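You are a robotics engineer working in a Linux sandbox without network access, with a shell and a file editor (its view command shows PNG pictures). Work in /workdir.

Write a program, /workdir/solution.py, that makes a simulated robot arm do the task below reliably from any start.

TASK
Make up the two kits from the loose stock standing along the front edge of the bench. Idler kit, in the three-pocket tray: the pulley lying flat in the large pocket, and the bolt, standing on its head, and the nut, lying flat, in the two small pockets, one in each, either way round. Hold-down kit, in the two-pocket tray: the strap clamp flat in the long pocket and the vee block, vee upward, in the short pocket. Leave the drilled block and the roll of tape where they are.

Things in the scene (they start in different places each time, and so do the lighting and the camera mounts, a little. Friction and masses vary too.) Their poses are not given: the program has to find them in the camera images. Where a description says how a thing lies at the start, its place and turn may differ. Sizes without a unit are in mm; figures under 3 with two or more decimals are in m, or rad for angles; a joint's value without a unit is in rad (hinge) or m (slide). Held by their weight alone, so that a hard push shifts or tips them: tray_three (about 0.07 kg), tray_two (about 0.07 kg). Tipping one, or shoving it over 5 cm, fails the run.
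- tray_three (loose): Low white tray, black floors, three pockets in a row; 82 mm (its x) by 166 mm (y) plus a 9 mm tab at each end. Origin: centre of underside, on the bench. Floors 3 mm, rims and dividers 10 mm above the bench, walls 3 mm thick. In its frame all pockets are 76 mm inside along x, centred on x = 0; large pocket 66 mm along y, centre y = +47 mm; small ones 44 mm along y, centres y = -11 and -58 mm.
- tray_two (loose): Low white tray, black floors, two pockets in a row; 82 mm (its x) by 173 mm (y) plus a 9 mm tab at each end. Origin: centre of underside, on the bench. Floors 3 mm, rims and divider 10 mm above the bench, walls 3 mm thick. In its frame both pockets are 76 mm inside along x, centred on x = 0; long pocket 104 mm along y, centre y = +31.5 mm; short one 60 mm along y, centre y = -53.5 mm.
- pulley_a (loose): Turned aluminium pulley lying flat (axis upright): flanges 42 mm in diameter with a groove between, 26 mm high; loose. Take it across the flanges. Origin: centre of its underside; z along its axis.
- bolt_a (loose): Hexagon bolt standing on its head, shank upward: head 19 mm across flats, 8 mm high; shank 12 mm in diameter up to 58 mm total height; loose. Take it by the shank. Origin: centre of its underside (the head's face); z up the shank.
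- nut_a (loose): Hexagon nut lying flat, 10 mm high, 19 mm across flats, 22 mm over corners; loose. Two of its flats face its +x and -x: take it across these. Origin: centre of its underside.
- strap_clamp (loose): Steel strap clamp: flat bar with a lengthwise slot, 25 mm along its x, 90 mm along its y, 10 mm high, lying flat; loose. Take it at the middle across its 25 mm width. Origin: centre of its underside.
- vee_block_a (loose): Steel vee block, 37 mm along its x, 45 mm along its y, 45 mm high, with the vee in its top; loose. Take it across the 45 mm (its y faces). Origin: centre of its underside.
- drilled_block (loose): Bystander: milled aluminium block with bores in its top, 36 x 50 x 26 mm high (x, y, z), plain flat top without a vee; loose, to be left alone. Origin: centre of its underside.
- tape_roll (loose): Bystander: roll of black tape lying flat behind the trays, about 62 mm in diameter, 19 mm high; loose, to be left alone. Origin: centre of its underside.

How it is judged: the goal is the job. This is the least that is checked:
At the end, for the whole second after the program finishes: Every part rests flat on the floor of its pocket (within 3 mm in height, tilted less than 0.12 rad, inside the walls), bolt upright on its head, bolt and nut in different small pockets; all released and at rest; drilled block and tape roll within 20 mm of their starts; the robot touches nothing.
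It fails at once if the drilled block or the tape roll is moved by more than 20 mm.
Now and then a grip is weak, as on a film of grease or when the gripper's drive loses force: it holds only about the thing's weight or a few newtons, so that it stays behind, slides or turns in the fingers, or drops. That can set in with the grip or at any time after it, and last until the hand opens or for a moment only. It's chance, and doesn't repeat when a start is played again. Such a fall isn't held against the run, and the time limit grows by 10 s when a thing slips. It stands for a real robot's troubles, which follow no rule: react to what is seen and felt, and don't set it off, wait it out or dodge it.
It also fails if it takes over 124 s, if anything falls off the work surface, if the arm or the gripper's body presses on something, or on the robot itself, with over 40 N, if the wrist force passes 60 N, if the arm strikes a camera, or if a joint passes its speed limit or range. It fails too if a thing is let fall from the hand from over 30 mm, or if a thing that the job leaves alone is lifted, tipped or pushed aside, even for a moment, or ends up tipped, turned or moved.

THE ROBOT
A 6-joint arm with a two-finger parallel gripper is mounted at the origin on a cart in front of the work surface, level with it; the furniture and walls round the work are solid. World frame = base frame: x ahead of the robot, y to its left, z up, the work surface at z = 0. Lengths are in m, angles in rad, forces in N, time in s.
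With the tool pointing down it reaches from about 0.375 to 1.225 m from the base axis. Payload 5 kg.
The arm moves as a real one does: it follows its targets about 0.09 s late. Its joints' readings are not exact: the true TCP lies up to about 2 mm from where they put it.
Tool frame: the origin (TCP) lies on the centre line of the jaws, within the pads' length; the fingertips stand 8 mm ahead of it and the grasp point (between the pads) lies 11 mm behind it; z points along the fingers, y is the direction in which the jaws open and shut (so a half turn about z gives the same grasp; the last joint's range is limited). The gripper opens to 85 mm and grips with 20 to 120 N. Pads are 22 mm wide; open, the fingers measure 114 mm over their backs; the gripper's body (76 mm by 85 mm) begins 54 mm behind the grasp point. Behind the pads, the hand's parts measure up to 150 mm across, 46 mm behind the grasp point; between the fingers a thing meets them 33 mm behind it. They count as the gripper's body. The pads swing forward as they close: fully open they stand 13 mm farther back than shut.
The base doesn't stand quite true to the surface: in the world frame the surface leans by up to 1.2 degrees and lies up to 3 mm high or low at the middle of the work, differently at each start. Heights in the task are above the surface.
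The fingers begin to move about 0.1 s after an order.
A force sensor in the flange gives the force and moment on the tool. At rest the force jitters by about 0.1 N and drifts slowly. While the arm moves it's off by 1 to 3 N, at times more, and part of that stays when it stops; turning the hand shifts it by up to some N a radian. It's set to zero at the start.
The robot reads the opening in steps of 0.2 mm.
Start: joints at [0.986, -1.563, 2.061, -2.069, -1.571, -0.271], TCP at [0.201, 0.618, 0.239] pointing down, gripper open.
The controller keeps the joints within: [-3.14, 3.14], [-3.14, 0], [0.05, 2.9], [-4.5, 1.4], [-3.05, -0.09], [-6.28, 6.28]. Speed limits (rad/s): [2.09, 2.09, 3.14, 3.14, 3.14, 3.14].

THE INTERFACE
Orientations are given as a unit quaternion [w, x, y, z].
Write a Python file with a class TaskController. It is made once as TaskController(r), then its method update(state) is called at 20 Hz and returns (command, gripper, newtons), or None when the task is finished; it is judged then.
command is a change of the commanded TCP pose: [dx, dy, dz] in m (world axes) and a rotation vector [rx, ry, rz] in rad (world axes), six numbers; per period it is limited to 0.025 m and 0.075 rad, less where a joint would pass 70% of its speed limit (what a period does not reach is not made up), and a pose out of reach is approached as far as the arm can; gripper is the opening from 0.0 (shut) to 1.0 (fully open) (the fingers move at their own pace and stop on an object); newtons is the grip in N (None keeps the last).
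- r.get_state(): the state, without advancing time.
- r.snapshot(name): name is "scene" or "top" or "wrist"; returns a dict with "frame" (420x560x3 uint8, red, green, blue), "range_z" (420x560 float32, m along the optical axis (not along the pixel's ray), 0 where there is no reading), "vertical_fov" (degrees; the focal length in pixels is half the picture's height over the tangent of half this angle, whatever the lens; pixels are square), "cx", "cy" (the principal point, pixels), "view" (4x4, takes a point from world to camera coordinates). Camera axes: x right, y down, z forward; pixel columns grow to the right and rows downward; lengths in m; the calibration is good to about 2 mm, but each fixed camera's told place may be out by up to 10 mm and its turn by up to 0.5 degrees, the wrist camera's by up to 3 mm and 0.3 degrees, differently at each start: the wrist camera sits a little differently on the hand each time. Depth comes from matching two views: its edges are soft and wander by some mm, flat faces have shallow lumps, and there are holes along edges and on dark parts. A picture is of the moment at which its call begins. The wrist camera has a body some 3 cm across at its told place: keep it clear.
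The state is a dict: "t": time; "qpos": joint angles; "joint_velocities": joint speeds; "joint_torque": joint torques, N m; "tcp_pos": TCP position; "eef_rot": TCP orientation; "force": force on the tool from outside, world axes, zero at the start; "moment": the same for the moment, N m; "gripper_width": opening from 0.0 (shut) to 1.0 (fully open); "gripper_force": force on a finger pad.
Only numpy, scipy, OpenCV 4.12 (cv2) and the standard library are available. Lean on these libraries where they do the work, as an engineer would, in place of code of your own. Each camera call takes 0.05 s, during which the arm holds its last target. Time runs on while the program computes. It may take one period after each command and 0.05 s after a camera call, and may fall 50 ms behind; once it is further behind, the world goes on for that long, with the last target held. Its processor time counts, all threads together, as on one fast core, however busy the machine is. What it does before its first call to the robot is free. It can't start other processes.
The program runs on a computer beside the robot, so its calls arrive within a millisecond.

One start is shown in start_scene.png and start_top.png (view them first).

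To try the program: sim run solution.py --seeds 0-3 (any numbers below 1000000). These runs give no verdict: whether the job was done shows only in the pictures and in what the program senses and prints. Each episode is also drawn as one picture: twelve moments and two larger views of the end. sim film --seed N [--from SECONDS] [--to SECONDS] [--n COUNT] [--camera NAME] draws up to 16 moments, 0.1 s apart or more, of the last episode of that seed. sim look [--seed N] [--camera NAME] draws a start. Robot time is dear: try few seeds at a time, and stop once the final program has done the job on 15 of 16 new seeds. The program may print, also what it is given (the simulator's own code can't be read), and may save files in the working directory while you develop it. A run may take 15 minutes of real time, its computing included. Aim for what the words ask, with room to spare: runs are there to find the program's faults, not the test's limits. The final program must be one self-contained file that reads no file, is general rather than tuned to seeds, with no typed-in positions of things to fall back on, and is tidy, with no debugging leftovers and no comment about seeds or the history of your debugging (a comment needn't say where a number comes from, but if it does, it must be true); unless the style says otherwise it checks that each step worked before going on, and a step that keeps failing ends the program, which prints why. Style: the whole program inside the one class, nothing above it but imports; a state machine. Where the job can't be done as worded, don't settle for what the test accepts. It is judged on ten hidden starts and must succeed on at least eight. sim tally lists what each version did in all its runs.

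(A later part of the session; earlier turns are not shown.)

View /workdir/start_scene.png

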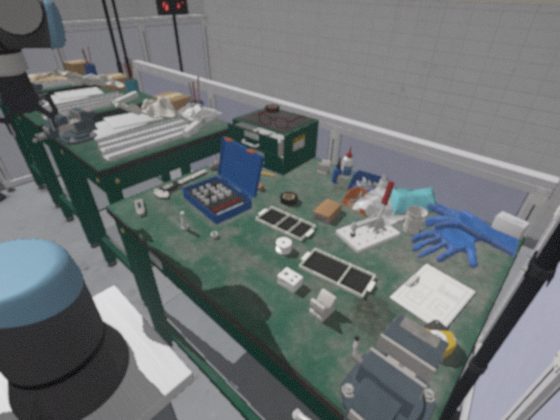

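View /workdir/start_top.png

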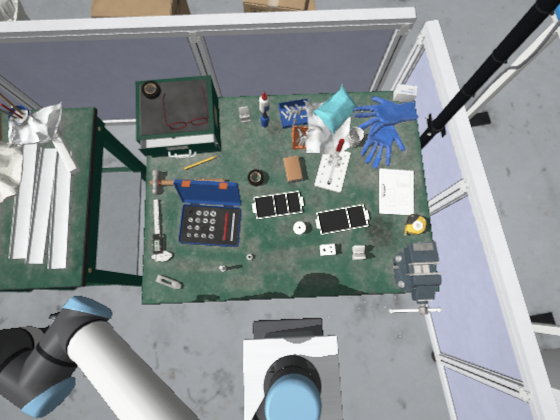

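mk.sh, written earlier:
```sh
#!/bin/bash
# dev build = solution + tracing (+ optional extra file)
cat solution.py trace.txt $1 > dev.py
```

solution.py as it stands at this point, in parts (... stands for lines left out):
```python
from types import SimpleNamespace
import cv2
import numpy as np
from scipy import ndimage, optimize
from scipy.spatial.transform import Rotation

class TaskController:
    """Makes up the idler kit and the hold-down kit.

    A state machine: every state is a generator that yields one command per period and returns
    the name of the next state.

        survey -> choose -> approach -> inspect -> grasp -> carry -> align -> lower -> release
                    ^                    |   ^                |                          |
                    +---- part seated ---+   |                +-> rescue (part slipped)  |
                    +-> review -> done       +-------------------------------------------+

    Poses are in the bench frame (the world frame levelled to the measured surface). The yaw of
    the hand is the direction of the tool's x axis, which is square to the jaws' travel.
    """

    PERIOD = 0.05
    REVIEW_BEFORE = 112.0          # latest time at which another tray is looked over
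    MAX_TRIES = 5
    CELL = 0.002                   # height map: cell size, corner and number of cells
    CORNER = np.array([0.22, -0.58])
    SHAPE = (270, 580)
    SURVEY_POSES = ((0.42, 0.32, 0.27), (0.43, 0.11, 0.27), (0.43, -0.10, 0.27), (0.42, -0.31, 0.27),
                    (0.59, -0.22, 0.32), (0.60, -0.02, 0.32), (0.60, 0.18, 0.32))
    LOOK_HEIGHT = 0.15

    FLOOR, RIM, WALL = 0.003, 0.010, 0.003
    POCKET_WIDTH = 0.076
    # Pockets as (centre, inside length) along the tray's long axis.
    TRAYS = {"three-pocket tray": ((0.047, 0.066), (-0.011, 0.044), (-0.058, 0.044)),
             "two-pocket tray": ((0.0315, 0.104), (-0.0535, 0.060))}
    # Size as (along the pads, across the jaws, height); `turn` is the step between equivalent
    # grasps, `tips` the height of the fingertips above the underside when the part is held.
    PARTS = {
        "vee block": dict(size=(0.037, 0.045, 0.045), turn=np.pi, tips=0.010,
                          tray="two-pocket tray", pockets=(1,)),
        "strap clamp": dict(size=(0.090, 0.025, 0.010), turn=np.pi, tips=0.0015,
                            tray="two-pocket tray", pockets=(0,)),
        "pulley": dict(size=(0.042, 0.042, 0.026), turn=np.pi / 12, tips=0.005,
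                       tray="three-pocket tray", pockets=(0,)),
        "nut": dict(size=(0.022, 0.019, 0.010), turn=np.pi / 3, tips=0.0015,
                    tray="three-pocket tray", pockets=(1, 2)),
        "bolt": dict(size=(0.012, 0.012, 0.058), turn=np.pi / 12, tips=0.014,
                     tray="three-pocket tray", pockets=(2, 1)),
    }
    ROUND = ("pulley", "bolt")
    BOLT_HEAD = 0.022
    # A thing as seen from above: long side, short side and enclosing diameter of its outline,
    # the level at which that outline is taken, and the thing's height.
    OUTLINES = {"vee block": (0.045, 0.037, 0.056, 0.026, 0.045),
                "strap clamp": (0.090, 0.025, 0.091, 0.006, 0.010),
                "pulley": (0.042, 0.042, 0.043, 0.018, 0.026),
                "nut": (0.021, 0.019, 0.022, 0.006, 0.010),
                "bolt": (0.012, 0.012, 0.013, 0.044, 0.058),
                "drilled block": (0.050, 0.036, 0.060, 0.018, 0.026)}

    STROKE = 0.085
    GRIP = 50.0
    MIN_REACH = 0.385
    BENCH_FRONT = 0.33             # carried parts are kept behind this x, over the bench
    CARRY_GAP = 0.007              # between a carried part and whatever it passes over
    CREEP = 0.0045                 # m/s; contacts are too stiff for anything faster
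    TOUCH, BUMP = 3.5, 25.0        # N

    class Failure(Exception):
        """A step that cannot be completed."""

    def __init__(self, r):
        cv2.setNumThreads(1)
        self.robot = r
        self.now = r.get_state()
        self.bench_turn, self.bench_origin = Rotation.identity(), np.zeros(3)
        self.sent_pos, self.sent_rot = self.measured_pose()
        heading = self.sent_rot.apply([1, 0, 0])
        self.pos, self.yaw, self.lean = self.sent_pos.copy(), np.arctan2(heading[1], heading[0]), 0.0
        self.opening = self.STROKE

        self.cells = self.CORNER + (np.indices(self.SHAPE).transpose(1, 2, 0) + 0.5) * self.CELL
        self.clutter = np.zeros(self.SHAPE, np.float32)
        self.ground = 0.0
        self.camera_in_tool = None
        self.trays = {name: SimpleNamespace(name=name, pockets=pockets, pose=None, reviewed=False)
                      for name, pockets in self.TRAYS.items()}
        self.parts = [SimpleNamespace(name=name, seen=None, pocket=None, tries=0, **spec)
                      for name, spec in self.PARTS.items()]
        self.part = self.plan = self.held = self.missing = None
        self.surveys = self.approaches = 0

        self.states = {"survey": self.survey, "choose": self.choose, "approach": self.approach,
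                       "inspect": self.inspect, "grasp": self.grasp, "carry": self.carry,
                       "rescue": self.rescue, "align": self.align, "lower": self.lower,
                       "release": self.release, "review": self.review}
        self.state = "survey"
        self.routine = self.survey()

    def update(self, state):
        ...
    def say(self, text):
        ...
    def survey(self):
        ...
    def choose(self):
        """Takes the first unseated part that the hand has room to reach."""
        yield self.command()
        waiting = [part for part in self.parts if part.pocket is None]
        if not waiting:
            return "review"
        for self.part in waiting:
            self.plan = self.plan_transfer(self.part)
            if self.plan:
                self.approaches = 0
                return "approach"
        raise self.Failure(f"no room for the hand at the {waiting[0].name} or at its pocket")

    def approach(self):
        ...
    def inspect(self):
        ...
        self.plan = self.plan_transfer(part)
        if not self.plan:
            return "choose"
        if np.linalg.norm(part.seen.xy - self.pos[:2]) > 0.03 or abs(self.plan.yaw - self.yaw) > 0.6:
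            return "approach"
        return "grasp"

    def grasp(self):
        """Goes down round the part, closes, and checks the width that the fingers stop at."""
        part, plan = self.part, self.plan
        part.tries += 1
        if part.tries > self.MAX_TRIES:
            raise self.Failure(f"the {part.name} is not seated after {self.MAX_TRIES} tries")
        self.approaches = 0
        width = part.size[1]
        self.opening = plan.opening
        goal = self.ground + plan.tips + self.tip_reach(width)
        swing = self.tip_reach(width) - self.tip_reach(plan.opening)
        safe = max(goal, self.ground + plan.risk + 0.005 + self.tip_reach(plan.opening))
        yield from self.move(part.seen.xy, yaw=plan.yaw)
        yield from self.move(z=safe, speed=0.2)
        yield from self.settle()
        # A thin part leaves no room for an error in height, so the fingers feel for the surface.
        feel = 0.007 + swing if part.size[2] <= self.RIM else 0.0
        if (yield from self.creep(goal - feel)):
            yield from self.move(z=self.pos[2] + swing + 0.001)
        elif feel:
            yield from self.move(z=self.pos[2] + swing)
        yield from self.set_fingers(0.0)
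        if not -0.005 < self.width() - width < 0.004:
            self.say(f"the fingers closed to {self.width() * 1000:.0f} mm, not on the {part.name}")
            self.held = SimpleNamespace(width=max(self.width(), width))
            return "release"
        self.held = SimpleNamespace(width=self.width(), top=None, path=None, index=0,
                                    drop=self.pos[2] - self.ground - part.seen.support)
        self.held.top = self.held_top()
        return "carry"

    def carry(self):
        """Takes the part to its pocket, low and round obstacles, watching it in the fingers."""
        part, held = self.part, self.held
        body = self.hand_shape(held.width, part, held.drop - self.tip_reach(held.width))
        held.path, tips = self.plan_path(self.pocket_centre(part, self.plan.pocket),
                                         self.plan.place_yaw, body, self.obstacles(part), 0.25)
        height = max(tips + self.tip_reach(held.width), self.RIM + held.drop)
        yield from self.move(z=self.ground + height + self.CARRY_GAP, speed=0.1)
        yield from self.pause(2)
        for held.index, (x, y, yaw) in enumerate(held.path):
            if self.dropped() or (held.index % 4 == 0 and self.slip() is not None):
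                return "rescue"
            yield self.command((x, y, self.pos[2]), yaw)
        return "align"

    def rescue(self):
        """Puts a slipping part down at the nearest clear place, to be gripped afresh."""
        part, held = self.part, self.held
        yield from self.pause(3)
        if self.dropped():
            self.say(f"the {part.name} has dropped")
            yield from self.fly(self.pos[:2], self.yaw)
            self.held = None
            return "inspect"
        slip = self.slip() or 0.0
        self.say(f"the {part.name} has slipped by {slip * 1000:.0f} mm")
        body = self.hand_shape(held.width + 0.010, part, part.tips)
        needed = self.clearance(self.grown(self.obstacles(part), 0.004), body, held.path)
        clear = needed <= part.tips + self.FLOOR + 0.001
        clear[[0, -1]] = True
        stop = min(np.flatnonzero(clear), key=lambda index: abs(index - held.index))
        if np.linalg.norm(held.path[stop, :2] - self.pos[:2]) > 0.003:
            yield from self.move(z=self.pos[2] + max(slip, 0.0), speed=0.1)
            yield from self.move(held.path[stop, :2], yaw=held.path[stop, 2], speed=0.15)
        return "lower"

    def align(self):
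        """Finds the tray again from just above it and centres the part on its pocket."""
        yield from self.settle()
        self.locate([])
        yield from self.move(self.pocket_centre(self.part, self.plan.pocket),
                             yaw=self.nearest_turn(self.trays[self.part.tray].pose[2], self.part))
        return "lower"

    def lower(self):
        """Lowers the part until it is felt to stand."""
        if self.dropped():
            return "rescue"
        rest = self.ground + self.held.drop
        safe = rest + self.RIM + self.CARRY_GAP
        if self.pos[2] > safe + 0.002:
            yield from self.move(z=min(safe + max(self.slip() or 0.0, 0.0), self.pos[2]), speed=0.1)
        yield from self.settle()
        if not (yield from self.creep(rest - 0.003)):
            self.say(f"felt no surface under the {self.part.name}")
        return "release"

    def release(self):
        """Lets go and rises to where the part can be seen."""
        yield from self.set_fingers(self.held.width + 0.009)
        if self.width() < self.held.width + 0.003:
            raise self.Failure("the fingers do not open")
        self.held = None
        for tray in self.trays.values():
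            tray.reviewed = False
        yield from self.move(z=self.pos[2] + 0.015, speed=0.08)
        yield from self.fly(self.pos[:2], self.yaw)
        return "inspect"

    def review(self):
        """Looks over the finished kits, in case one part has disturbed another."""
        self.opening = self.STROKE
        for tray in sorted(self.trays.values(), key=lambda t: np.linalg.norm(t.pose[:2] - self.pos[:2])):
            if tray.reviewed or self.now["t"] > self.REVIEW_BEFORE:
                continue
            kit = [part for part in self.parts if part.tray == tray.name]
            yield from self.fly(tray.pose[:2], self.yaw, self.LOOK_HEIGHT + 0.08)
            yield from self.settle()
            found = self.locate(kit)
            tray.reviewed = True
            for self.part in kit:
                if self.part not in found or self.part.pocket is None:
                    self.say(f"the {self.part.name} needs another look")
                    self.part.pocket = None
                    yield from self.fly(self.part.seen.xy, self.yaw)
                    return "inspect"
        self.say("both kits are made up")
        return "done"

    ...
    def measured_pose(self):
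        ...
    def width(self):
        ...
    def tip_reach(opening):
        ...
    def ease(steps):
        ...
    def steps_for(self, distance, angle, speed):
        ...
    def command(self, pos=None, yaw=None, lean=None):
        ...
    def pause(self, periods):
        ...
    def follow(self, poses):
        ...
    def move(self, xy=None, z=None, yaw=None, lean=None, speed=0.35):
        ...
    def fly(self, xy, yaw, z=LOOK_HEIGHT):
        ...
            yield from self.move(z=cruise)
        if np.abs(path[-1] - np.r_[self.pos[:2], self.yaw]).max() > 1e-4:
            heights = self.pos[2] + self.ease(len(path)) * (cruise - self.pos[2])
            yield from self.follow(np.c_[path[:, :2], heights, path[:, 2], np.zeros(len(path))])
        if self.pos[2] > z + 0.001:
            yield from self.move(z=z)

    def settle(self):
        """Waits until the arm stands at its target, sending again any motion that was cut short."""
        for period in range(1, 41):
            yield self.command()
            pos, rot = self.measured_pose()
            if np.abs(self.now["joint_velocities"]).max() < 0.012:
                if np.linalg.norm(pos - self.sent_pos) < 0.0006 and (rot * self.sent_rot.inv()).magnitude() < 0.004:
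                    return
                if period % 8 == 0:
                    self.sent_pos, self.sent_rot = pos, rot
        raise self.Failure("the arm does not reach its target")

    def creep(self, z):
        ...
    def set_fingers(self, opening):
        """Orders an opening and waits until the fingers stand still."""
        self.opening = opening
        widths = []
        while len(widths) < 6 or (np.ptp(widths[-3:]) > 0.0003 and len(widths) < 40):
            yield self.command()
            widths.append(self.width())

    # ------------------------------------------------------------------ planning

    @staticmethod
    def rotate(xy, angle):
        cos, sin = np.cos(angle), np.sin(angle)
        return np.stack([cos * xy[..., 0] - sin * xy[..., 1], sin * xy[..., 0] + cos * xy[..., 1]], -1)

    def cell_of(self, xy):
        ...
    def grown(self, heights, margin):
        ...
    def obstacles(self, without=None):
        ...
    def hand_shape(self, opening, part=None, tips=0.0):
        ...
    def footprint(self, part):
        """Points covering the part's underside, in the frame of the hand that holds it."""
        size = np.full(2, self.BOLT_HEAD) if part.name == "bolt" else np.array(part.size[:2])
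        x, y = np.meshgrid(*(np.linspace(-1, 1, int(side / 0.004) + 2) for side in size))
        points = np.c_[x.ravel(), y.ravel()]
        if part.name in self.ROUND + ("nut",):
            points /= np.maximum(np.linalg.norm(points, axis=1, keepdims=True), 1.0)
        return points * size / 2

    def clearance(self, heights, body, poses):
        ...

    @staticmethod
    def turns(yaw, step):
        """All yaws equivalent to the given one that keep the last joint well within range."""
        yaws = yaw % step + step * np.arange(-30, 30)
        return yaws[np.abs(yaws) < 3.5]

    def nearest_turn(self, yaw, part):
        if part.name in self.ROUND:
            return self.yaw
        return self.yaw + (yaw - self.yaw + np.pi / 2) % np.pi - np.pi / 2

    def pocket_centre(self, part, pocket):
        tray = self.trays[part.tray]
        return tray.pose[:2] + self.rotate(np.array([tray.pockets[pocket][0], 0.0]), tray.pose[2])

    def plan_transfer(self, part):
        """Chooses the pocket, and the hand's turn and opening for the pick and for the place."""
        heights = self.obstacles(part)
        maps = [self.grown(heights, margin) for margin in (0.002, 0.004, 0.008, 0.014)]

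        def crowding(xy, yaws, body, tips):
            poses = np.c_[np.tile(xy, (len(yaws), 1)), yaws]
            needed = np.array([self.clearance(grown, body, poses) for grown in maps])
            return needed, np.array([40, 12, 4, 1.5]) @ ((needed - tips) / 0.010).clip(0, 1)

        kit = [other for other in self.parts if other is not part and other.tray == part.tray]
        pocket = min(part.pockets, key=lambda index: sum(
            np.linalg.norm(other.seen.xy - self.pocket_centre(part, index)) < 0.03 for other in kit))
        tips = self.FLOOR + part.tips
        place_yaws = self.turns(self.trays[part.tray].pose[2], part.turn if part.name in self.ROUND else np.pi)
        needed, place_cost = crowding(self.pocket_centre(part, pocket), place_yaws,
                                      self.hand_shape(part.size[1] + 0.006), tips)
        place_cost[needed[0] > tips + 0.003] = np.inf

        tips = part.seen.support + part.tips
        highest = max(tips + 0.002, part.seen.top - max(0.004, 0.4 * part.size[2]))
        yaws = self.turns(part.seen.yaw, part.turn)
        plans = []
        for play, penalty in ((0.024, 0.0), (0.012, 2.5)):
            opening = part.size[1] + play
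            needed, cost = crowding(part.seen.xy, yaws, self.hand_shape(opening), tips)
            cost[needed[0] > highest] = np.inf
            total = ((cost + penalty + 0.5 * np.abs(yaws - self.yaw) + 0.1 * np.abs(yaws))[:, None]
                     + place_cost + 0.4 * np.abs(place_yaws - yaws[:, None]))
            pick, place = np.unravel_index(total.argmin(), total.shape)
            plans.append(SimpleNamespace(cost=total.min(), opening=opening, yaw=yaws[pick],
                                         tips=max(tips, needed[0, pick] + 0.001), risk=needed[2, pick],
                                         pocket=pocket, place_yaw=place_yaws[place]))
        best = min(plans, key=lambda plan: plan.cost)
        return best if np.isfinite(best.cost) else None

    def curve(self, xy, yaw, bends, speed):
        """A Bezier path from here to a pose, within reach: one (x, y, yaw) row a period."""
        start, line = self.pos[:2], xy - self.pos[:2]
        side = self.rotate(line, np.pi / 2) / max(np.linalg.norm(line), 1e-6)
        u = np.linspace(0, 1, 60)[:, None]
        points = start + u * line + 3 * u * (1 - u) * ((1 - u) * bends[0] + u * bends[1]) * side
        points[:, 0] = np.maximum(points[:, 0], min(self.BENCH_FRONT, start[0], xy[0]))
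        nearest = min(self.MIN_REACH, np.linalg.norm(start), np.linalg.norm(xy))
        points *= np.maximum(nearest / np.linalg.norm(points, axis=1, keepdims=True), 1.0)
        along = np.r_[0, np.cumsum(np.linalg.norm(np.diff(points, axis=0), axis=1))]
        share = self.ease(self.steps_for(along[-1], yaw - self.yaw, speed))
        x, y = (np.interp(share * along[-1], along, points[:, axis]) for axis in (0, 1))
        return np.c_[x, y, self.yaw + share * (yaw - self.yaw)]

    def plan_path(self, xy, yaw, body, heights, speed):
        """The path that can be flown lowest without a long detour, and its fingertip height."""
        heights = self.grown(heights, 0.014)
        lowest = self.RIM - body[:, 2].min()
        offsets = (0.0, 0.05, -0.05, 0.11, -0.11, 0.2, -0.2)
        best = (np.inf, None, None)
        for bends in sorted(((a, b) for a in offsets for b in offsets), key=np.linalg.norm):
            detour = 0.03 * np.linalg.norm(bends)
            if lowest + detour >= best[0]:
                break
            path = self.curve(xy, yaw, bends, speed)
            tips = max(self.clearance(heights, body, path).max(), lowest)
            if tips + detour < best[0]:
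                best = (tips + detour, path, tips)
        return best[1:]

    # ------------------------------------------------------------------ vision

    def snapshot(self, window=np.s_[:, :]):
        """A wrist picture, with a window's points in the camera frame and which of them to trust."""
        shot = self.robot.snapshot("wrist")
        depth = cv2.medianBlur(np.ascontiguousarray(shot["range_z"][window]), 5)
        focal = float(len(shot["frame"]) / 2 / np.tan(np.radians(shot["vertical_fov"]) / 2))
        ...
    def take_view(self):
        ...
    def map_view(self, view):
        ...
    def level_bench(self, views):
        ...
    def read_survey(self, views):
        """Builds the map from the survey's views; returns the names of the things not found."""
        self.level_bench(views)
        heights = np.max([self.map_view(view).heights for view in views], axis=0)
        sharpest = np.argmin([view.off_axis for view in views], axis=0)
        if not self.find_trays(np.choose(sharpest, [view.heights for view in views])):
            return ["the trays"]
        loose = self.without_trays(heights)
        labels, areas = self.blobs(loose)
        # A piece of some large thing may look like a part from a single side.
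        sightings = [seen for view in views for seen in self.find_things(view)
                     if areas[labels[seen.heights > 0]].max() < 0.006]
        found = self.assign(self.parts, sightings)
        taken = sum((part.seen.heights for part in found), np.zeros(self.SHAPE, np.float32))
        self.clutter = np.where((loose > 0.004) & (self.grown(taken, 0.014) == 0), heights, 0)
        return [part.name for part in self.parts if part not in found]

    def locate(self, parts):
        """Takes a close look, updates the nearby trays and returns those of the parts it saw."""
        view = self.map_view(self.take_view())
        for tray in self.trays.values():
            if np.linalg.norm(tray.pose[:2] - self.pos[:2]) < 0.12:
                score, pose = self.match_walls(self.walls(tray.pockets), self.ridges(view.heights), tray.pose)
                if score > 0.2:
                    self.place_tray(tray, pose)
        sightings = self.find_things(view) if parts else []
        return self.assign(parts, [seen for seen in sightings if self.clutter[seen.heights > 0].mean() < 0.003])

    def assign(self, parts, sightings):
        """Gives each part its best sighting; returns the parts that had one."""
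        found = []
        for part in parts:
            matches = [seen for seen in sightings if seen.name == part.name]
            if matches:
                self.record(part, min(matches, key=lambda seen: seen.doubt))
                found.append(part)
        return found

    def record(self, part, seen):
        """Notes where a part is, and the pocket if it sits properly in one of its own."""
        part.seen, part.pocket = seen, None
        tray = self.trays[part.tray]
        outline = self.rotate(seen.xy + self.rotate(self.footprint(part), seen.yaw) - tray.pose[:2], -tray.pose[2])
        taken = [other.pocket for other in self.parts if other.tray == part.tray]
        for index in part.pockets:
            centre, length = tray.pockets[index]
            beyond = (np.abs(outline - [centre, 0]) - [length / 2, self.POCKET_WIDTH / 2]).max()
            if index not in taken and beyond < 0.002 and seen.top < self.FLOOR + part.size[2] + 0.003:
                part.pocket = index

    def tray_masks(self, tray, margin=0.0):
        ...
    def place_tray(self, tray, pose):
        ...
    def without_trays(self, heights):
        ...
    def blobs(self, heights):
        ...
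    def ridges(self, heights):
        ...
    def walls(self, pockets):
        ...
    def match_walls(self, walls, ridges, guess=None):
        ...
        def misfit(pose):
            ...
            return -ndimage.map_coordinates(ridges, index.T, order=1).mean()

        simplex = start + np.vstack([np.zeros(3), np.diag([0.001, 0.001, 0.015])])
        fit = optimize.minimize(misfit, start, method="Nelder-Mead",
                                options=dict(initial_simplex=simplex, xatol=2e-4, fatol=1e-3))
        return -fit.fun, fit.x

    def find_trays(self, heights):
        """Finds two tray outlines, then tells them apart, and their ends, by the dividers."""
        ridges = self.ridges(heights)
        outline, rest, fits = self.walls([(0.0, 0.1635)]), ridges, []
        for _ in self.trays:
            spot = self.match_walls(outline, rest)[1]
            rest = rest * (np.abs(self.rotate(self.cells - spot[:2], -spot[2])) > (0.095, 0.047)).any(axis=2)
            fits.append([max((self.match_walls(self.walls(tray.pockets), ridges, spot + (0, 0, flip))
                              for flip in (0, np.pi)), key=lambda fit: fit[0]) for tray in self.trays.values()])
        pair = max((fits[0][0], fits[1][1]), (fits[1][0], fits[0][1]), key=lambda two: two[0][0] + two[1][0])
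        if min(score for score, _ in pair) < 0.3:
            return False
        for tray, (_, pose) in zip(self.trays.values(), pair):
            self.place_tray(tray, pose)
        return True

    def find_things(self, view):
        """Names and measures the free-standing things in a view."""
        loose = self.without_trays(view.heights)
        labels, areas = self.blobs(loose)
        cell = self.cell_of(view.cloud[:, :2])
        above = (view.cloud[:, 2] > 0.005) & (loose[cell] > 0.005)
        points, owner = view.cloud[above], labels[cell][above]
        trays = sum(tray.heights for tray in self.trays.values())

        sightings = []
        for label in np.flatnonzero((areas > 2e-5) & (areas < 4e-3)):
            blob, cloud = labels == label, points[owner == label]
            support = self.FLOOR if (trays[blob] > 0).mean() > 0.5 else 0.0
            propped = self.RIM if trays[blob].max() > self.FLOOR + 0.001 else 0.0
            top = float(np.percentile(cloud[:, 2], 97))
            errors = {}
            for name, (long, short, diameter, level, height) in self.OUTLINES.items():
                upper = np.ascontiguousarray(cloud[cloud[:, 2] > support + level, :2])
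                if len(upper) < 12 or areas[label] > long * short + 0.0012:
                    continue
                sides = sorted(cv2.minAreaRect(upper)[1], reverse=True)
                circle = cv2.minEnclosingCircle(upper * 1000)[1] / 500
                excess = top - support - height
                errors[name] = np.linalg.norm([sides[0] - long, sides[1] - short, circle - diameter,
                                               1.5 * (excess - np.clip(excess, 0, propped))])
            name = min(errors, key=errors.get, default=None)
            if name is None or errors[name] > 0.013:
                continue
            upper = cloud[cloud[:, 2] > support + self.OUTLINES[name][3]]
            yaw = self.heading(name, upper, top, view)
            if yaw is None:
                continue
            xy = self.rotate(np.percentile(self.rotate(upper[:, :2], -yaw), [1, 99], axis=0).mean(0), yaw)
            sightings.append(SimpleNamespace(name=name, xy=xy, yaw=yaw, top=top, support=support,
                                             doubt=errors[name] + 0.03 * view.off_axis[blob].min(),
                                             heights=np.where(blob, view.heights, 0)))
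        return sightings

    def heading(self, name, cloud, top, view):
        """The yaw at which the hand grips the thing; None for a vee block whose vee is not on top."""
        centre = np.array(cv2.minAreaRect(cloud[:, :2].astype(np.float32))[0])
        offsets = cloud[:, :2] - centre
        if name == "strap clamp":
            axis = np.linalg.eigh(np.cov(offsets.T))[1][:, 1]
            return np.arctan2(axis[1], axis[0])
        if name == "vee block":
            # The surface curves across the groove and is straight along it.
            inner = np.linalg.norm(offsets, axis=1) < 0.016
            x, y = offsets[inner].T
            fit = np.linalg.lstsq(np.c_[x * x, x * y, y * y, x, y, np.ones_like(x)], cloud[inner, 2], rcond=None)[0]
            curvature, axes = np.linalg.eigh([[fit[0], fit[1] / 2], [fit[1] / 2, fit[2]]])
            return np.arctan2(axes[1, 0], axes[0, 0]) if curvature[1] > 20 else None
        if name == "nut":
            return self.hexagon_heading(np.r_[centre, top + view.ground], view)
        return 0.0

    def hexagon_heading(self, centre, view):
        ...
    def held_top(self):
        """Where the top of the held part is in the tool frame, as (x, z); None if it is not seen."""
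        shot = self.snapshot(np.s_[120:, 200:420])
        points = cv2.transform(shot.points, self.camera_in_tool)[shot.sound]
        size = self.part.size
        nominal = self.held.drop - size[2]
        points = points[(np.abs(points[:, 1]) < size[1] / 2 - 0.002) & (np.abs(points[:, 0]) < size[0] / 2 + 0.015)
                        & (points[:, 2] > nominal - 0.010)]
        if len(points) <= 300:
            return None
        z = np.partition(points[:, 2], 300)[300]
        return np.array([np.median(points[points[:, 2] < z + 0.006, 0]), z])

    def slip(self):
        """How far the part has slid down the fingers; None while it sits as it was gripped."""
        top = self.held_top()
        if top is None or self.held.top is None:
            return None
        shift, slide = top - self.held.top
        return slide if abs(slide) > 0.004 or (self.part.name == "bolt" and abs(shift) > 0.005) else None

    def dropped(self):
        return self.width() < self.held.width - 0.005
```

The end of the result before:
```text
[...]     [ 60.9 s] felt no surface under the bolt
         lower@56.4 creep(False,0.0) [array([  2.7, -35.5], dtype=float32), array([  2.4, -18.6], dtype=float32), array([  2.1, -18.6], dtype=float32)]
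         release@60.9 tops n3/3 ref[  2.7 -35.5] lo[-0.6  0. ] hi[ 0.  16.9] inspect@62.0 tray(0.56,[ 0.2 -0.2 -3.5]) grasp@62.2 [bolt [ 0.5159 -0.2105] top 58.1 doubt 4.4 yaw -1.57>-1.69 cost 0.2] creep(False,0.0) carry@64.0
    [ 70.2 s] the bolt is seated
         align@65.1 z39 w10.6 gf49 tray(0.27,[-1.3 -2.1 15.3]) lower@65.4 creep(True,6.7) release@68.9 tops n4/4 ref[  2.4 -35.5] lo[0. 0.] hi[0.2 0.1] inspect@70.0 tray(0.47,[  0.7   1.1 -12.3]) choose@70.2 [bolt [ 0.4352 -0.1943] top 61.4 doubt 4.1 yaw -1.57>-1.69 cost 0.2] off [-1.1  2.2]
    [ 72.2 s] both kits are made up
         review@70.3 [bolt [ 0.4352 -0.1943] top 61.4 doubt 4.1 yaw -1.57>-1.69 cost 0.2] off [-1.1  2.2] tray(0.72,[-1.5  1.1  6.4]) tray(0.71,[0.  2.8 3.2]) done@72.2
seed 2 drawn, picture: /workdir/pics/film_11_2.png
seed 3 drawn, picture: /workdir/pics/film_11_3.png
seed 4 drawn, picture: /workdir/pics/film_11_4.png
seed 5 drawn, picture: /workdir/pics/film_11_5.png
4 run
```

```bash
cd /workdir; python3 - <<'E'
s=open('/workdir/solution.py').read()
def rep(a,b):
    global s
    assert s.count(a)==1,(s.count(a),a)
    s=s.replace(a,b)
def between(a,b,new):
    global s
    i=s.index(a);j=s.index(b,i);s=s[:i]+new+s[j:]

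between("        survey -> choose -> approach","    Poses are in the bench",'''        survey    map the bench                       -> choose
        choose    take the next unseated part         -> approach, or review when none is left
        approach  go over the part                    -> inspect
        inspect   measure it from close by            -> grasp, choose (seated), survey (lost)
        grasp     close on it                         -> carry, release (missed)
        carry     take it low to its place            -> align, rescue (slipped)
        rescue    find a place for a slipping part    -> lower, inspect (dropped)
        align     centre it on the pocket             -> lower
        lower     set it down by touch                -> release, stand_up (toppled bolt)
        stand_up  turn a toppled bolt onto its head   -> inspect
        release   let go and rise                     -> inspect
        review    look over both kits                 -> done, inspect

''')
between("    # Size as (along the pads","    # A thing as seen from above",'''    # Each part's tray and the pockets it may go in, in the order of work.
    PARTS = {"vee block": ("two-pocket tray", (1,)),
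             "strap clamp": ("two-pocket tray", (0,)),
             "pulley": ("three-pocket tray", (0,)),
             "nut": ("three-pocket tray", (1, 2)),
             "bolt": ("three-pocket tray", (2, 1))}
    # How a thing is gripped: its width and height between the pads, its base (along the pads,
    # across the jaws), the step between equivalent yaws, and the fingertips' height over its base.
    GRIPS = {"vee block": dict(width=0.045, height=0.045, base=(0.037, 0.045), turn=np.pi, tips=0.010),
             "strap clamp": dict(width=0.025, height=0.010, base=(0.090, 0.025), turn=np.pi, tips=0.0015),
             "pulley": dict(width=0.042, height=0.026, base=(0.042, 0.042), turn=np.pi / 12, tips=0.005),
             "nut": dict(width=0.019, height=0.010, base=(0.022, 0.019), turn=np.pi / 3, tips=0.0015),
             "bolt": dict(width=0.012, height=0.058, base=(0.022, 0.022), turn=np.pi / 12, tips=0.014),
             "toppled bolt": dict(width=0.012, height=0.012, base=(0.068, 0.022), turn=2 * np.pi, tips=0.0015)}
    ROUND = ("pulley", "bolt")
    SHANK_HOLD = 0.034             # from the head's face to where a toppled bolt is gripped
    LEAN = 0.82                    # half the turn from lying, tip slightly down, to standing
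''')
rep('''                "drilled block": (''','''                "toppled bolt": (0.058, 0.019, 0.060, 0.007, 0.020),
                "drilled block": (''')
rep("    STROKE = 0.085\n","    STROKE, PAD = 0.085, 0.011     # full opening; half the width of a pad\n")
rep("CREEP = 0.0045 ","CREEP = 0.004  ")
rep('''        self.parts = [SimpleNamespace(name=name, seen=None, pocket=None, tries=0, **spec)
                      for name, spec in self.PARTS.items()]
''','''        self.parts = [SimpleNamespace(name=name, tray=self.trays[tray], pockets=pockets, pocket=None,
                                      seen=None, grip=None, toppled=False, tries=0)
                      for name, (tray, pockets) in self.PARTS.items()]
''')
rep('''"release": self.release, "review": self.review}''','''"stand_up": self.stand_up, "release": self.release, "review": self.review}''')
between("    def grasp(self):","    def review(self):",'''    def grasp(self):
        """Goes down round the part, closes, and checks the width that the fingers stop at."""
        part, plan, grip = self.part, self.plan, self.part.grip
        part.tries += 1
        if part.tries > self.MAX_TRIES:
            raise self.Failure(f"the {part.name} is not seated after {self.MAX_TRIES} tries")
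        self.approaches = 0
        self.opening = plan.opening
        goal = self.ground + plan.tips + self.tip_reach(grip.width)
        swing = self.tip_reach(grip.width) - self.tip_reach(plan.opening)
        safe = max(goal, self.ground + plan.risk + 0.005 + self.tip_reach(plan.opening))
        yield from self.move(part.seen.xy, yaw=plan.yaw)
        yield from self.move(z=safe, speed=0.2)
        yield from self.settle()
        # A thin part leaves no room for an error in height, so the fingers feel for the surface.
        feel = 0.007 + swing if grip.height < 0.015 else 0.0
        if (yield from self.creep(goal - feel)) or feel:
            yield from self.move(z=self.pos[2] + swing + 0.001)
        if not (yield from self.close_on(part)):
            return "release"
        self.held = SimpleNamespace(width=self.width(), top=None, path=None, index=0,
                                    drop=self.pos[2] - self.ground - part.seen.support)
        self.held.top = self.held_top()
        return "carry"

    def carry(self):
        """Takes the part to its place, low and round obstacles, watching it in the fingers."""
        part, held = self.part, self.held
        body = self.hand_shape(held.width, part, held.drop - self.tip_reach(held.width))
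        held.path, tips = self.plan_path(self.plan.place, self.plan.place_yaw, body, self.obstacles(part))
        yield from self.move(z=self.ground + tips + self.tip_reach(held.width) + self.CARRY_GAP, speed=0.1)
        yield from self.pause(2)
        for held.index, (x, y, yaw) in enumerate(held.path):
            if abs(self.width() - held.width) > 0.003 or (held.index % 3 == 0 and self.slip() is not None):
                return "rescue"
            yield self.command((x, y, self.pos[2]), yaw)
        return "lower" if part.toppled else "align"

    def rescue(self):
        """Puts a slipping part down at the nearest clear place, to be gripped afresh."""
        part, held = self.part, self.held
        yield from self.set_fingers(0.0)
        if self.width() < 0.004:
            self.say(f"the {part.name} has dropped")
            yield from self.fly(self.pos[:2], self.yaw)
            return "inspect"
        slip = max(self.slip() or 0.0, 0.0)
        self.say(f"the {part.name} has shifted in the fingers ({slip * 1000:.0f} mm down)")
        body = self.hand_shape(held.width + 0.010, part, part.grip.tips)
        needed = self.clearance(self.grown(self.obstacles(part), 0.004), body, held.path)
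        clear = needed <= part.grip.tips + self.FLOOR + 0.001
        clear[[0, -1]] = True
        stop = min(np.flatnonzero(clear), key=lambda index: abs(index - held.index))
        held.path = None
        if np.linalg.norm(self.plan_stop[:2] - self.pos[:2]) > 0.003:
            pass
        return "lower"

    def align(self):
        """Finds the tray again from just above it and centres the part on its pocket."""
        yield from self.settle()
        self.locate([])
        askew = (self.part.tray.pose[2] - self.yaw + np.pi / 2) % np.pi - np.pi / 2
        yield from self.move(self.pocket_centre(self.part, self.plan.pocket),
                             yaw=None if self.part.name in self.ROUND else self.yaw + askew)
        return "lower"

    def lower(self):
        """Lowers the part until it is felt to stand."""
        if self.width() < 0.004:
            return "rescue"
        rest = self.ground + self.held.drop + max(self.slip() or 0.0, 0.0)
        safe = rest + self.RIM + 0.005
        if self.pos[2] > safe:
            yield from self.move(z=safe, speed=0.1)
        yield from self.settle()
        if not (yield from self.creep(rest - 0.003)):
            self.say(f"felt no firm contact under the {self.part.name}")
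        at_place = np.linalg.norm(self.pos[:2] - self.plan.place) < 0.003
        return "stand_up" if self.part.toppled and at_place else "release"

    def stand_up(self):
        """Grips the lying bolt with the hand leaning, then leans it as far the other way."""
        width = self.part.grip.width
        corner = np.r_[self.pos[:2], self.pos[2] - self.tip_reach(width) + 0.001]
        yield from self.set_fingers(width + 0.014)
        yield from self.swing(corner, self.LEAN)
        yield from self.settle()
        if (yield from self.close_on(self.part)):
            yield from self.swing(corner + (0, 0, self.SHANK_HOLD + 0.014), self.LEAN)
            yield from self.swing(corner + (0, 0, self.SHANK_HOLD + 0.014), -self.LEAN)
            yield from self.swing(corner + (0, 0, self.SHANK_HOLD + 0.007), -self.LEAN)
            yield from self.settle()
            if not (yield from self.creep(self.pos[2] - 0.016)):
                self.say("felt no firm contact under the bolt's head")
        yield from self.set_fingers(width + 0.028)
        yield from self.move(z=self.pos[2] + 0.07, speed=0.15)
        yield from self.move(corner[:2], self.LOOK_HEIGHT, lean=0.0)
        return "inspect"

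    def release(self):
        """Lets go and rises to where the part can be seen."""
        opening = max(self.width(), self.part.grip.width - 0.002) + 0.009
        yield from self.set_fingers(opening)
        if self.width() < opening - 0.004:
            raise self.Failure("the fingers do not open")
        yield from self.move(z=self.pos[2] + 0.015, speed=0.08)
        yield from self.fly(self.pos[:2], self.yaw)
        return "inspect"

''')
rep('''        stop = min(np.flatnonzero(clear), key=lambda index: abs(index - held.index))
        held.path = None
        if np.linalg.norm(self.plan_stop[:2] - self.pos[:2]) > 0.003:
            pass
''','''        stop = held.path[min(np.flatnonzero(clear), key=lambda index: abs(index - held.index))]
        if np.linalg.norm(stop[:2] - self.pos[:2]) > 0.015 or not clear[held.index]:
            yield from self.move(z=self.pos[2] + slip, speed=0.1)
            yield from self.move(stop[:2], yaw=stop[2], speed=0.15)
''')
rep("        if np.linalg.norm(stop[:2] - self.pos[:2]) > 0.015 or not clear[held.index]:","        if not clear[held.index]:")
rep('''        self.approaches = 0
        self.opening = plan.opening
''','''        self.approaches = 0
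        for tray in self.trays.values():
            tray.reviewed = False
        self.opening = plan.opening
''')
rep("if part.tray == tray.name]","if part.tray is tray]")
rep('''    def settle(self):''','''    def swing(self, corner, lean):
        """Moves the pads' corner that is farthest from the camera to a point, and leans the hand."""
        def offset(angle):
            turn = Rotation.from_euler("ZXY", [self.yaw, np.pi, angle])
            return turn.apply([-self.PAD, 0, self.tip_reach(self.part.grip.width)])

        start, first = self.pos + offset(self.lean), self.lean
        shares = self.ease(self.steps_for(np.linalg.norm(corner - start), lean - first, 0.1))
        leans = first + shares * (lean - first)
        yield from self.follow([np.r_[start + share * (corner - start) - offset(angle), self.yaw, angle]
                                for share, angle in zip(shares, leans)])

    def settle(self):''')
rep('''    # ------------------------------------------------------------------ planning
''','''    def close_on(self, part):
        """Shuts the fingers; returns whether they stopped at the part's width."""
        yield from self.set_fingers(0.0)
        if -0.005 < self.width() - part.grip.width < 0.004:
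            return True
        self.say(f"the fingers closed to {self.width() * 1000:.0f} mm, not on the {part.name}")
        return False

    # ------------------------------------------------------------------ planning
''')
rep('''        size = np.full(2, self.BOLT_HEAD) if part.name == "bolt" else np.array(part.size[:2])
''','''        size = np.array(part.grip.base)
''')
rep('''if part.name in self.ROUND + ("nut",):''','''if part.seen.name in self.ROUND + ("nut",):''')
between("    def nearest_turn","    def curve(",'''    def pocket_centre(self, part, pocket):
        tray = part.tray
        return tray.pose[:2] + self.rotate(np.array([tray.pockets[pocket][0], 0.0]), tray.pose[2])

    def crowding(self, maps, xy, yaws, body, tips):
        """For each yaw: the fingertip height needed on each map, and a cost for tight margins."""
        poses = np.c_[np.tile(xy, (len(yaws), 1)), yaws]
        needed = np.array([self.clearance(heights, body, poses) for heights in maps])
        return needed, np.array([40, 12, 4, 1.5]) @ ((needed - tips) / 0.010).clip(0, 1)

    def plan_pocket(self, part, maps):
        """The part's free pocket, its centre, and the yaws and costs of setting the part in it."""
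        kit = [other for other in self.parts if other is not part and other.tray is part.tray]
        pocket = min(part.pockets, key=lambda index: sum(
            np.linalg.norm(other.seen.xy - self.pocket_centre(part, index)) < 0.03 for other in kit))
        place, tips = self.pocket_centre(part, pocket), self.FLOOR + part.grip.tips
        yaws = self.turns(part.tray.pose[2], part.grip.turn if part.name in self.ROUND else np.pi)
        needed, costs = self.crowding(maps, place, yaws, self.hand_shape(part.grip.width + 0.006), tips)
        return pocket, place, yaws, np.where(needed[0] > tips + 0.003, np.inf, costs)

    def plan_standing_place(self, part, heights):
        """The nearest bare spot, mid-bench, with room to lean the hand both ways round the base."""
        hand = self.hand_shape(part.grip.width + 0.028)[::3]
        x, y, up = np.vstack([hand + (self.PAD, 0, rise) for rise in np.arange(0, 0.19, 0.015)]).T
        body = np.vstack([np.c_[x * np.cos(lean) - up * np.sin(lean), y, x * np.sin(lean) + up * np.cos(lean) + lift]
                          for lean, lift in ((self.LEAN, 0.0), (-self.LEAN, self.SHANK_HOLD - 0.005))]
                         + [self.hand_shape(part.grip.width + 0.014, part)])
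        spots = np.mgrid[0.40:0.57:0.02, -0.14:0.15:0.02].reshape(2, -1).T
        for spot in sorted(spots, key=lambda spot: np.linalg.norm(spot - part.seen.xy)):
            yaws = np.arctan2(spot[1], spot[0]) + np.array([np.pi / 2, -np.pi / 2])
            free = self.clearance(heights, body, np.c_[[spot, spot], yaws]) < 0.001
            if free.any():
                break
        return None, spot, yaws, np.where(free, 0.0, np.inf)

    def plan_transfer(self, part):
        """Chooses where the part goes, and the hand's turn and opening; None if there is no room."""
        heights, grip = self.obstacles(part), part.grip
        maps = [self.grown(heights, margin) for margin in (0.002, 0.004, 0.008, 0.014)]
        pocket, place, place_yaws, place_costs = (self.plan_standing_place(part, maps[2]) if part.toppled
                                                  else self.plan_pocket(part, maps))
        tips = part.seen.support + grip.tips
        highest = max(tips + 0.002, part.seen.top - (0.011 if part.toppled else 0.4 * grip.height))
        yaws = self.turns(part.seen.yaw, grip.turn)
        plans = []
        for play, penalty in ((0.024, 0.0), (0.012, 2.5)):
            opening = grip.width + play
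            needed, costs = self.crowding(maps, part.seen.xy, yaws, self.hand_shape(opening), tips)
            costs[needed[0] > highest] = np.inf
            total = ((costs + penalty + 0.5 * np.abs(yaws - self.yaw) + 0.1 * np.abs(yaws))[:, None]
                     + place_costs + 0.4 * np.abs(place_yaws - yaws[:, None]))
            pick, put = np.unravel_index(total.argmin(), total.shape)
            plans.append(SimpleNamespace(cost=total.min(), opening=opening, yaw=yaws[pick],
                                         tips=max(tips, needed[0, pick] + 0.001), risk=needed[2, pick],
                                         pocket=pocket, place=place, place_yaw=place_yaws[put]))
        best = min(plans, key=lambda plan: plan.cost)
        return best if np.isfinite(best.cost) else None

''')
between("    def plan_path(","    # ------------------------------------------------------------------ vision",'''    def plan_path(self, xy, yaw, body, heights):
        """A short, low path that does not pass over things, and the fingertip height it needs."""
        heights = self.grown(heights, 0.014)
        lowest = self.RIM - body[:, 2].min()
        offsets = (0.0, 0.04, -0.04, 0.09, -0.09, 0.16, -0.16, 0.26, -0.26)
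        best = (np.inf, None, None)
        for bends in sorted(((a, b) for a in offsets for b in offsets), key=np.linalg.norm):
            detour = 0.03 * np.linalg.norm(bends)
            if lowest + detour >= best[0]:
                break
            path = self.curve(xy, yaw, bends, 0.25)
            tips = max(self.clearance(heights, body, path).max(), lowest)
            cost = tips + detour + 0.02 * (heights[self.cell_of(path[:, :2])].max() > self.RIM + 0.001)
            if cost < best[0]:
                best = (cost, path, tips)
        return best[1:]

''')
rep('''        if not self.find_trays(np.choose(sharpest, [view.heights for view in views])):
''','''        ridges = self.ridges(np.choose(sharpest, [view.heights for view in views]))
        known = all(tray.pose is not None and self.track_tray(tray, ridges) for tray in self.trays.values())
        if not known and not self.find_trays(ridges):
''')
rep('''                score, pose = self.match_walls(self.walls(tray.pockets), self.ridges(view.heights), tray.pose)
                if score > 0.2:
                    self.place_tray(tray, pose)
''','''                self.track_tray(tray, self.ridges(view.heights))
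''')
rep('''    def find_trays(self, heights):
        """Finds two tray outlines, then tells them apart, and their ends, by the dividers."""
        ridges = self.ridges(heights)
''','''    def track_tray(self, tray, ridges):
        """Refits a known tray; a partial view may correct its pose, but only a good one move it."""
        score, pose = self.match_walls(self.walls(tray.pockets), ridges, tray.pose)
        close = np.linalg.norm(pose[:2] - tray.pose[:2]) < 0.008 and abs(pose[2] - tray.pose[2]) < 0.05
        if score < (0.15 if close else 0.3):
            return False
        self.place_tray(tray, pose)
        return True

    def find_trays(self, ridges):
        """Finds two tray outlines, then tells them apart, and their ends, by the dividers."""
''')
rep("if seen.name == part.name]","if seen.name.endswith(part.name)]")
rep('''        part.seen, part.pocket = seen, None
        tray = self.trays[part.tray]
''','''        part.seen, part.grip = seen, SimpleNamespace(**self.GRIPS[seen.name])
        part.toppled, part.pocket, tray = seen.name != part.name, None, part.tray
        if part.toppled or seen.top > self.FLOOR + part.grip.height + 0.003:
            return
''')
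rep("if other.tray == part.tray]","if other.tray is tray]")
rep(" and seen.top < self.FLOOR + part.size[2] + 0.003:",":")
rep('''            xy = self.rotate(np.percentile(self.rotate(upper[:, :2], -yaw), [1, 99], axis=0).mean(0), yaw)
            sightings.append(SimpleNamespace(name=name, xy=xy, yaw=yaw, top=top, support=support,
''','''            middle = np.percentile(self.rotate(upper[:, :2], -yaw), [1, 99], axis=0).mean(0)
            if name == "toppled bolt":
                middle[0] -= self.SHANK_HOLD - self.OUTLINES[name][0] / 2
            sightings.append(SimpleNamespace(name=name, xy=self.rotate(middle, yaw), yaw=yaw, top=top, support=support,
''')
rep('''        if name == "strap clamp":
            axis = np.linalg.eigh(np.cov(offsets.T))[1][:, 1]
            return np.arctan2(axis[1], axis[0])
''','''        axis = np.linalg.eigh(np.cov(offsets.T))[1][:, 1]
        lengthwise = np.arctan2(axis[1], axis[0])
        if name == "strap clamp":
            return lengthwise
        if name == "toppled bolt":
            # The yaw points to the head, which is the wider and higher end.
            along, across = self.rotate(offsets, -lengthwise).T
            front, back = (np.ptp(across[end]) + cloud[end, 2].max()
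                           for end in (along > along.max() - 0.009, along < along.min() + 0.009))
            return lengthwise if front > back else lengthwise + np.pi
''')
rep('''        size = self.part.size
        nominal = self.held.drop - size[2]
        points = points[(np.abs(points[:, 1]) < size[1] / 2 - 0.002) & (np.abs(points[:, 0]) < size[0] / 2 + 0.015)
                        & (points[:, 2] > nominal - 0.010)]
''','''        grip = self.part.grip
        points = points[(np.abs(points[:, 0]) < grip.base[0] / 2 + 0.015)
                        & (np.abs(points[:, 1]) < grip.width / 2 - 0.002)
                        & (points[:, 2] > self.held.drop - grip.height - 0.012)]
''')
rep('''(self.part.name == "bolt" and''','''(self.part.seen.name == "bolt" and''')
s=s[:s.index("\n    def dropped(self):")]
open('/workdir/solution.py','w').write(s)
t=open('trace.txt').read().replace("tr = s.trays[p.tray]","tr = p.tray").replace("[{p.name} ","[{p.seen.name} ")
open('trace.txt','w').write(t)
E
cat > inj.txt <<'E'

Traced = TaskController
class TaskController(Traced):
    FAULTS = FAULTSPEC
    ONLY = ONLYSPEC
    def __init__(s, r):
        super().__init__(r); s.todo = dict(s.FAULTS); s.left = 0
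    def choose(s):
        if s.ONLY:
            for p in s.parts:
                if p.name not in s.ONLY and p.pocket is None: p.pocket = 9
        return (yield from super().choose())
    def review(s):
        if s.ONLY:
            yield s.command(); return 'done'
        return (yield from super().review())
    def update(s, st):
        out = super().update(st)
        if out and s.state == 'carry' and s.part.name in s.todo and s.held.path is not None:
            frac, extra, n = s.todo[s.part.name]
            if s.held.index >= frac * len(s.held.path):
                del s.todo[s.part.name]; s.left = n; s.g = (s.part.grip.width + extra) / .085
                print('    INJECT', s.part.name, round(st['t'], 1), s.pos.round(3))
        if out and s.left:
            s.left -= 1; out = (out[0], s.g, out[2])
        return out
E
inj(){ sed "s/FAULTSPEC/$1/; s/ONLYSPEC/$2/" inj.txt > inj_.txt; ./mk.sh inj_.txt; }; declare -f inj > inj.sh
inj "{'bolt':(.4,.03,8)}" "('bolt',)"; sim run dev.py --seeds 4
```

```text
seed 4: ran (63.93 s, 0.38 s of it while the program computed)
  peaks (forces smoothed over 0.04 s; joint_speed as a share of its limit): {'wrist_N': 25.77, 'joint_speed': 0.42}
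  printed:
         survey@0.0 0.57 0.44 0.45 0.60 0.53 0.51 0.55 0.43 0.42 0.42 choose@8.4
         approach@8.9 inspect@10.7 grasp@10.9 [bolt [ 0.3799 -0.2013] top 57.6 doubt 5.0 yaw 0.26>0.33 cost 0.1] creep(False,0.0) carry@12.6
        INJECT bolt 14.1 [ 0.481 -0.129  0.038]
    [ 14.6 s] the bolt has shifted in the fingers (64 mm down)
         rescue@14.3 [array([  2., -34.], dtype=float32), array([  2., -34.], dtype=float32), array([  1.9, -34. ], dtype=float32), array([  2.1, -34.1], dtype=float32), array([  1.7, -34. ], dtype=float32), array([  1.9, -34.1], dtype=float32), array([  1.8, -34. ], dtype=float32), array([14.9, 30.2], dtype=float32)]
    [ 16.4 s] the bolt has dropped
         [array([  2., -34.], dtype=float32), array([  2., -34.], dtype=float32), array([  1.9, -34. ], dtype=float32), array([  2.1, -34.1], dtype=float32), array([  1.7, -34. ], dtype=float32), array([  1.9, -34.1], dtype=float32), array([  1.8, -34. ], dtype=float32), array([14.9, 30.2], dtype=float32)]
         inspect@16.7 tray(0.67,[ -0.2   0.4 -14. ]) approach@16.9 inspect@20.1 tray(0.77,[-3.6  0.1 -1.8]) grasp@20.3 [toppled bolt [ 0.5334 -0.1277] top 21.6 doubt 2.8 yaw 3.09>1.46 cost 32.6] creep(True,5.6) carry@23.9
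    [ 33.1 s] the fingers closed to 0 mm, not on the bolt
         lower@26.8 creep(True,3.4) stand_up@31.1 [array([19.2, -1.1], dtype=float32), array([20.4, -1.1], dtype=float32), array([19.8, -1.2], dtype=float32), array([19.8, -1.1], dtype=float32), array([19.6, -1.1], dtype=float32), array([19.6, -1.1], dtype=float32), array([20.2, -1.1], dtype=float32), array([19.2, -1.2], dtype=float32)]
         inspect@35.2 grasp@35.4 [toppled bolt [ 0.5318 -0.0582] top 18.5 doubt 3.9 yaw 1.62>1.46 cost 0.8] creep(True,4.9) carry@39.1
         lower@39.9 creep(True,3.2) stand_up@44.2 creep(True,4.0) inspect@54.4 grasp@54.6 [bolt [ 0.541  -0.0504] top 57.3 doubt 4.9 yaw 1.31>1.38 cost 0.2] creep(False,0.0) carry@56.4
    [ 62.5 s] the bolt is seated
         align@57.6 z38 w10.6 gf49 tray(0.48,[ 0.9  2.3 -9.2]) lower@57.9 creep(True,7.4) release@61.2 tops n33/33 ref[  2. -34.] lo[-0.5 -0.1] hi[18.4 64.2] inspect@62.3 tray(0.60,[-0.2 -0.3  1.1]) choose@62.5 [bolt [ 0.6242 -0.0266] top 60.4 doubt 3.3 yaw 1.31>1.38 cost 0.2] off [ 0.1 -0.7]
         review@62.6 [bolt [ 0.6242 -0.0266] top 60.4 doubt 3.3 yaw 1.31>1.38 cost 0.2] off [ 0.1 -0.7] done@62.6
seed 4 drawn, picture: /workdir/pics/film_12_4.png
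1 run
```

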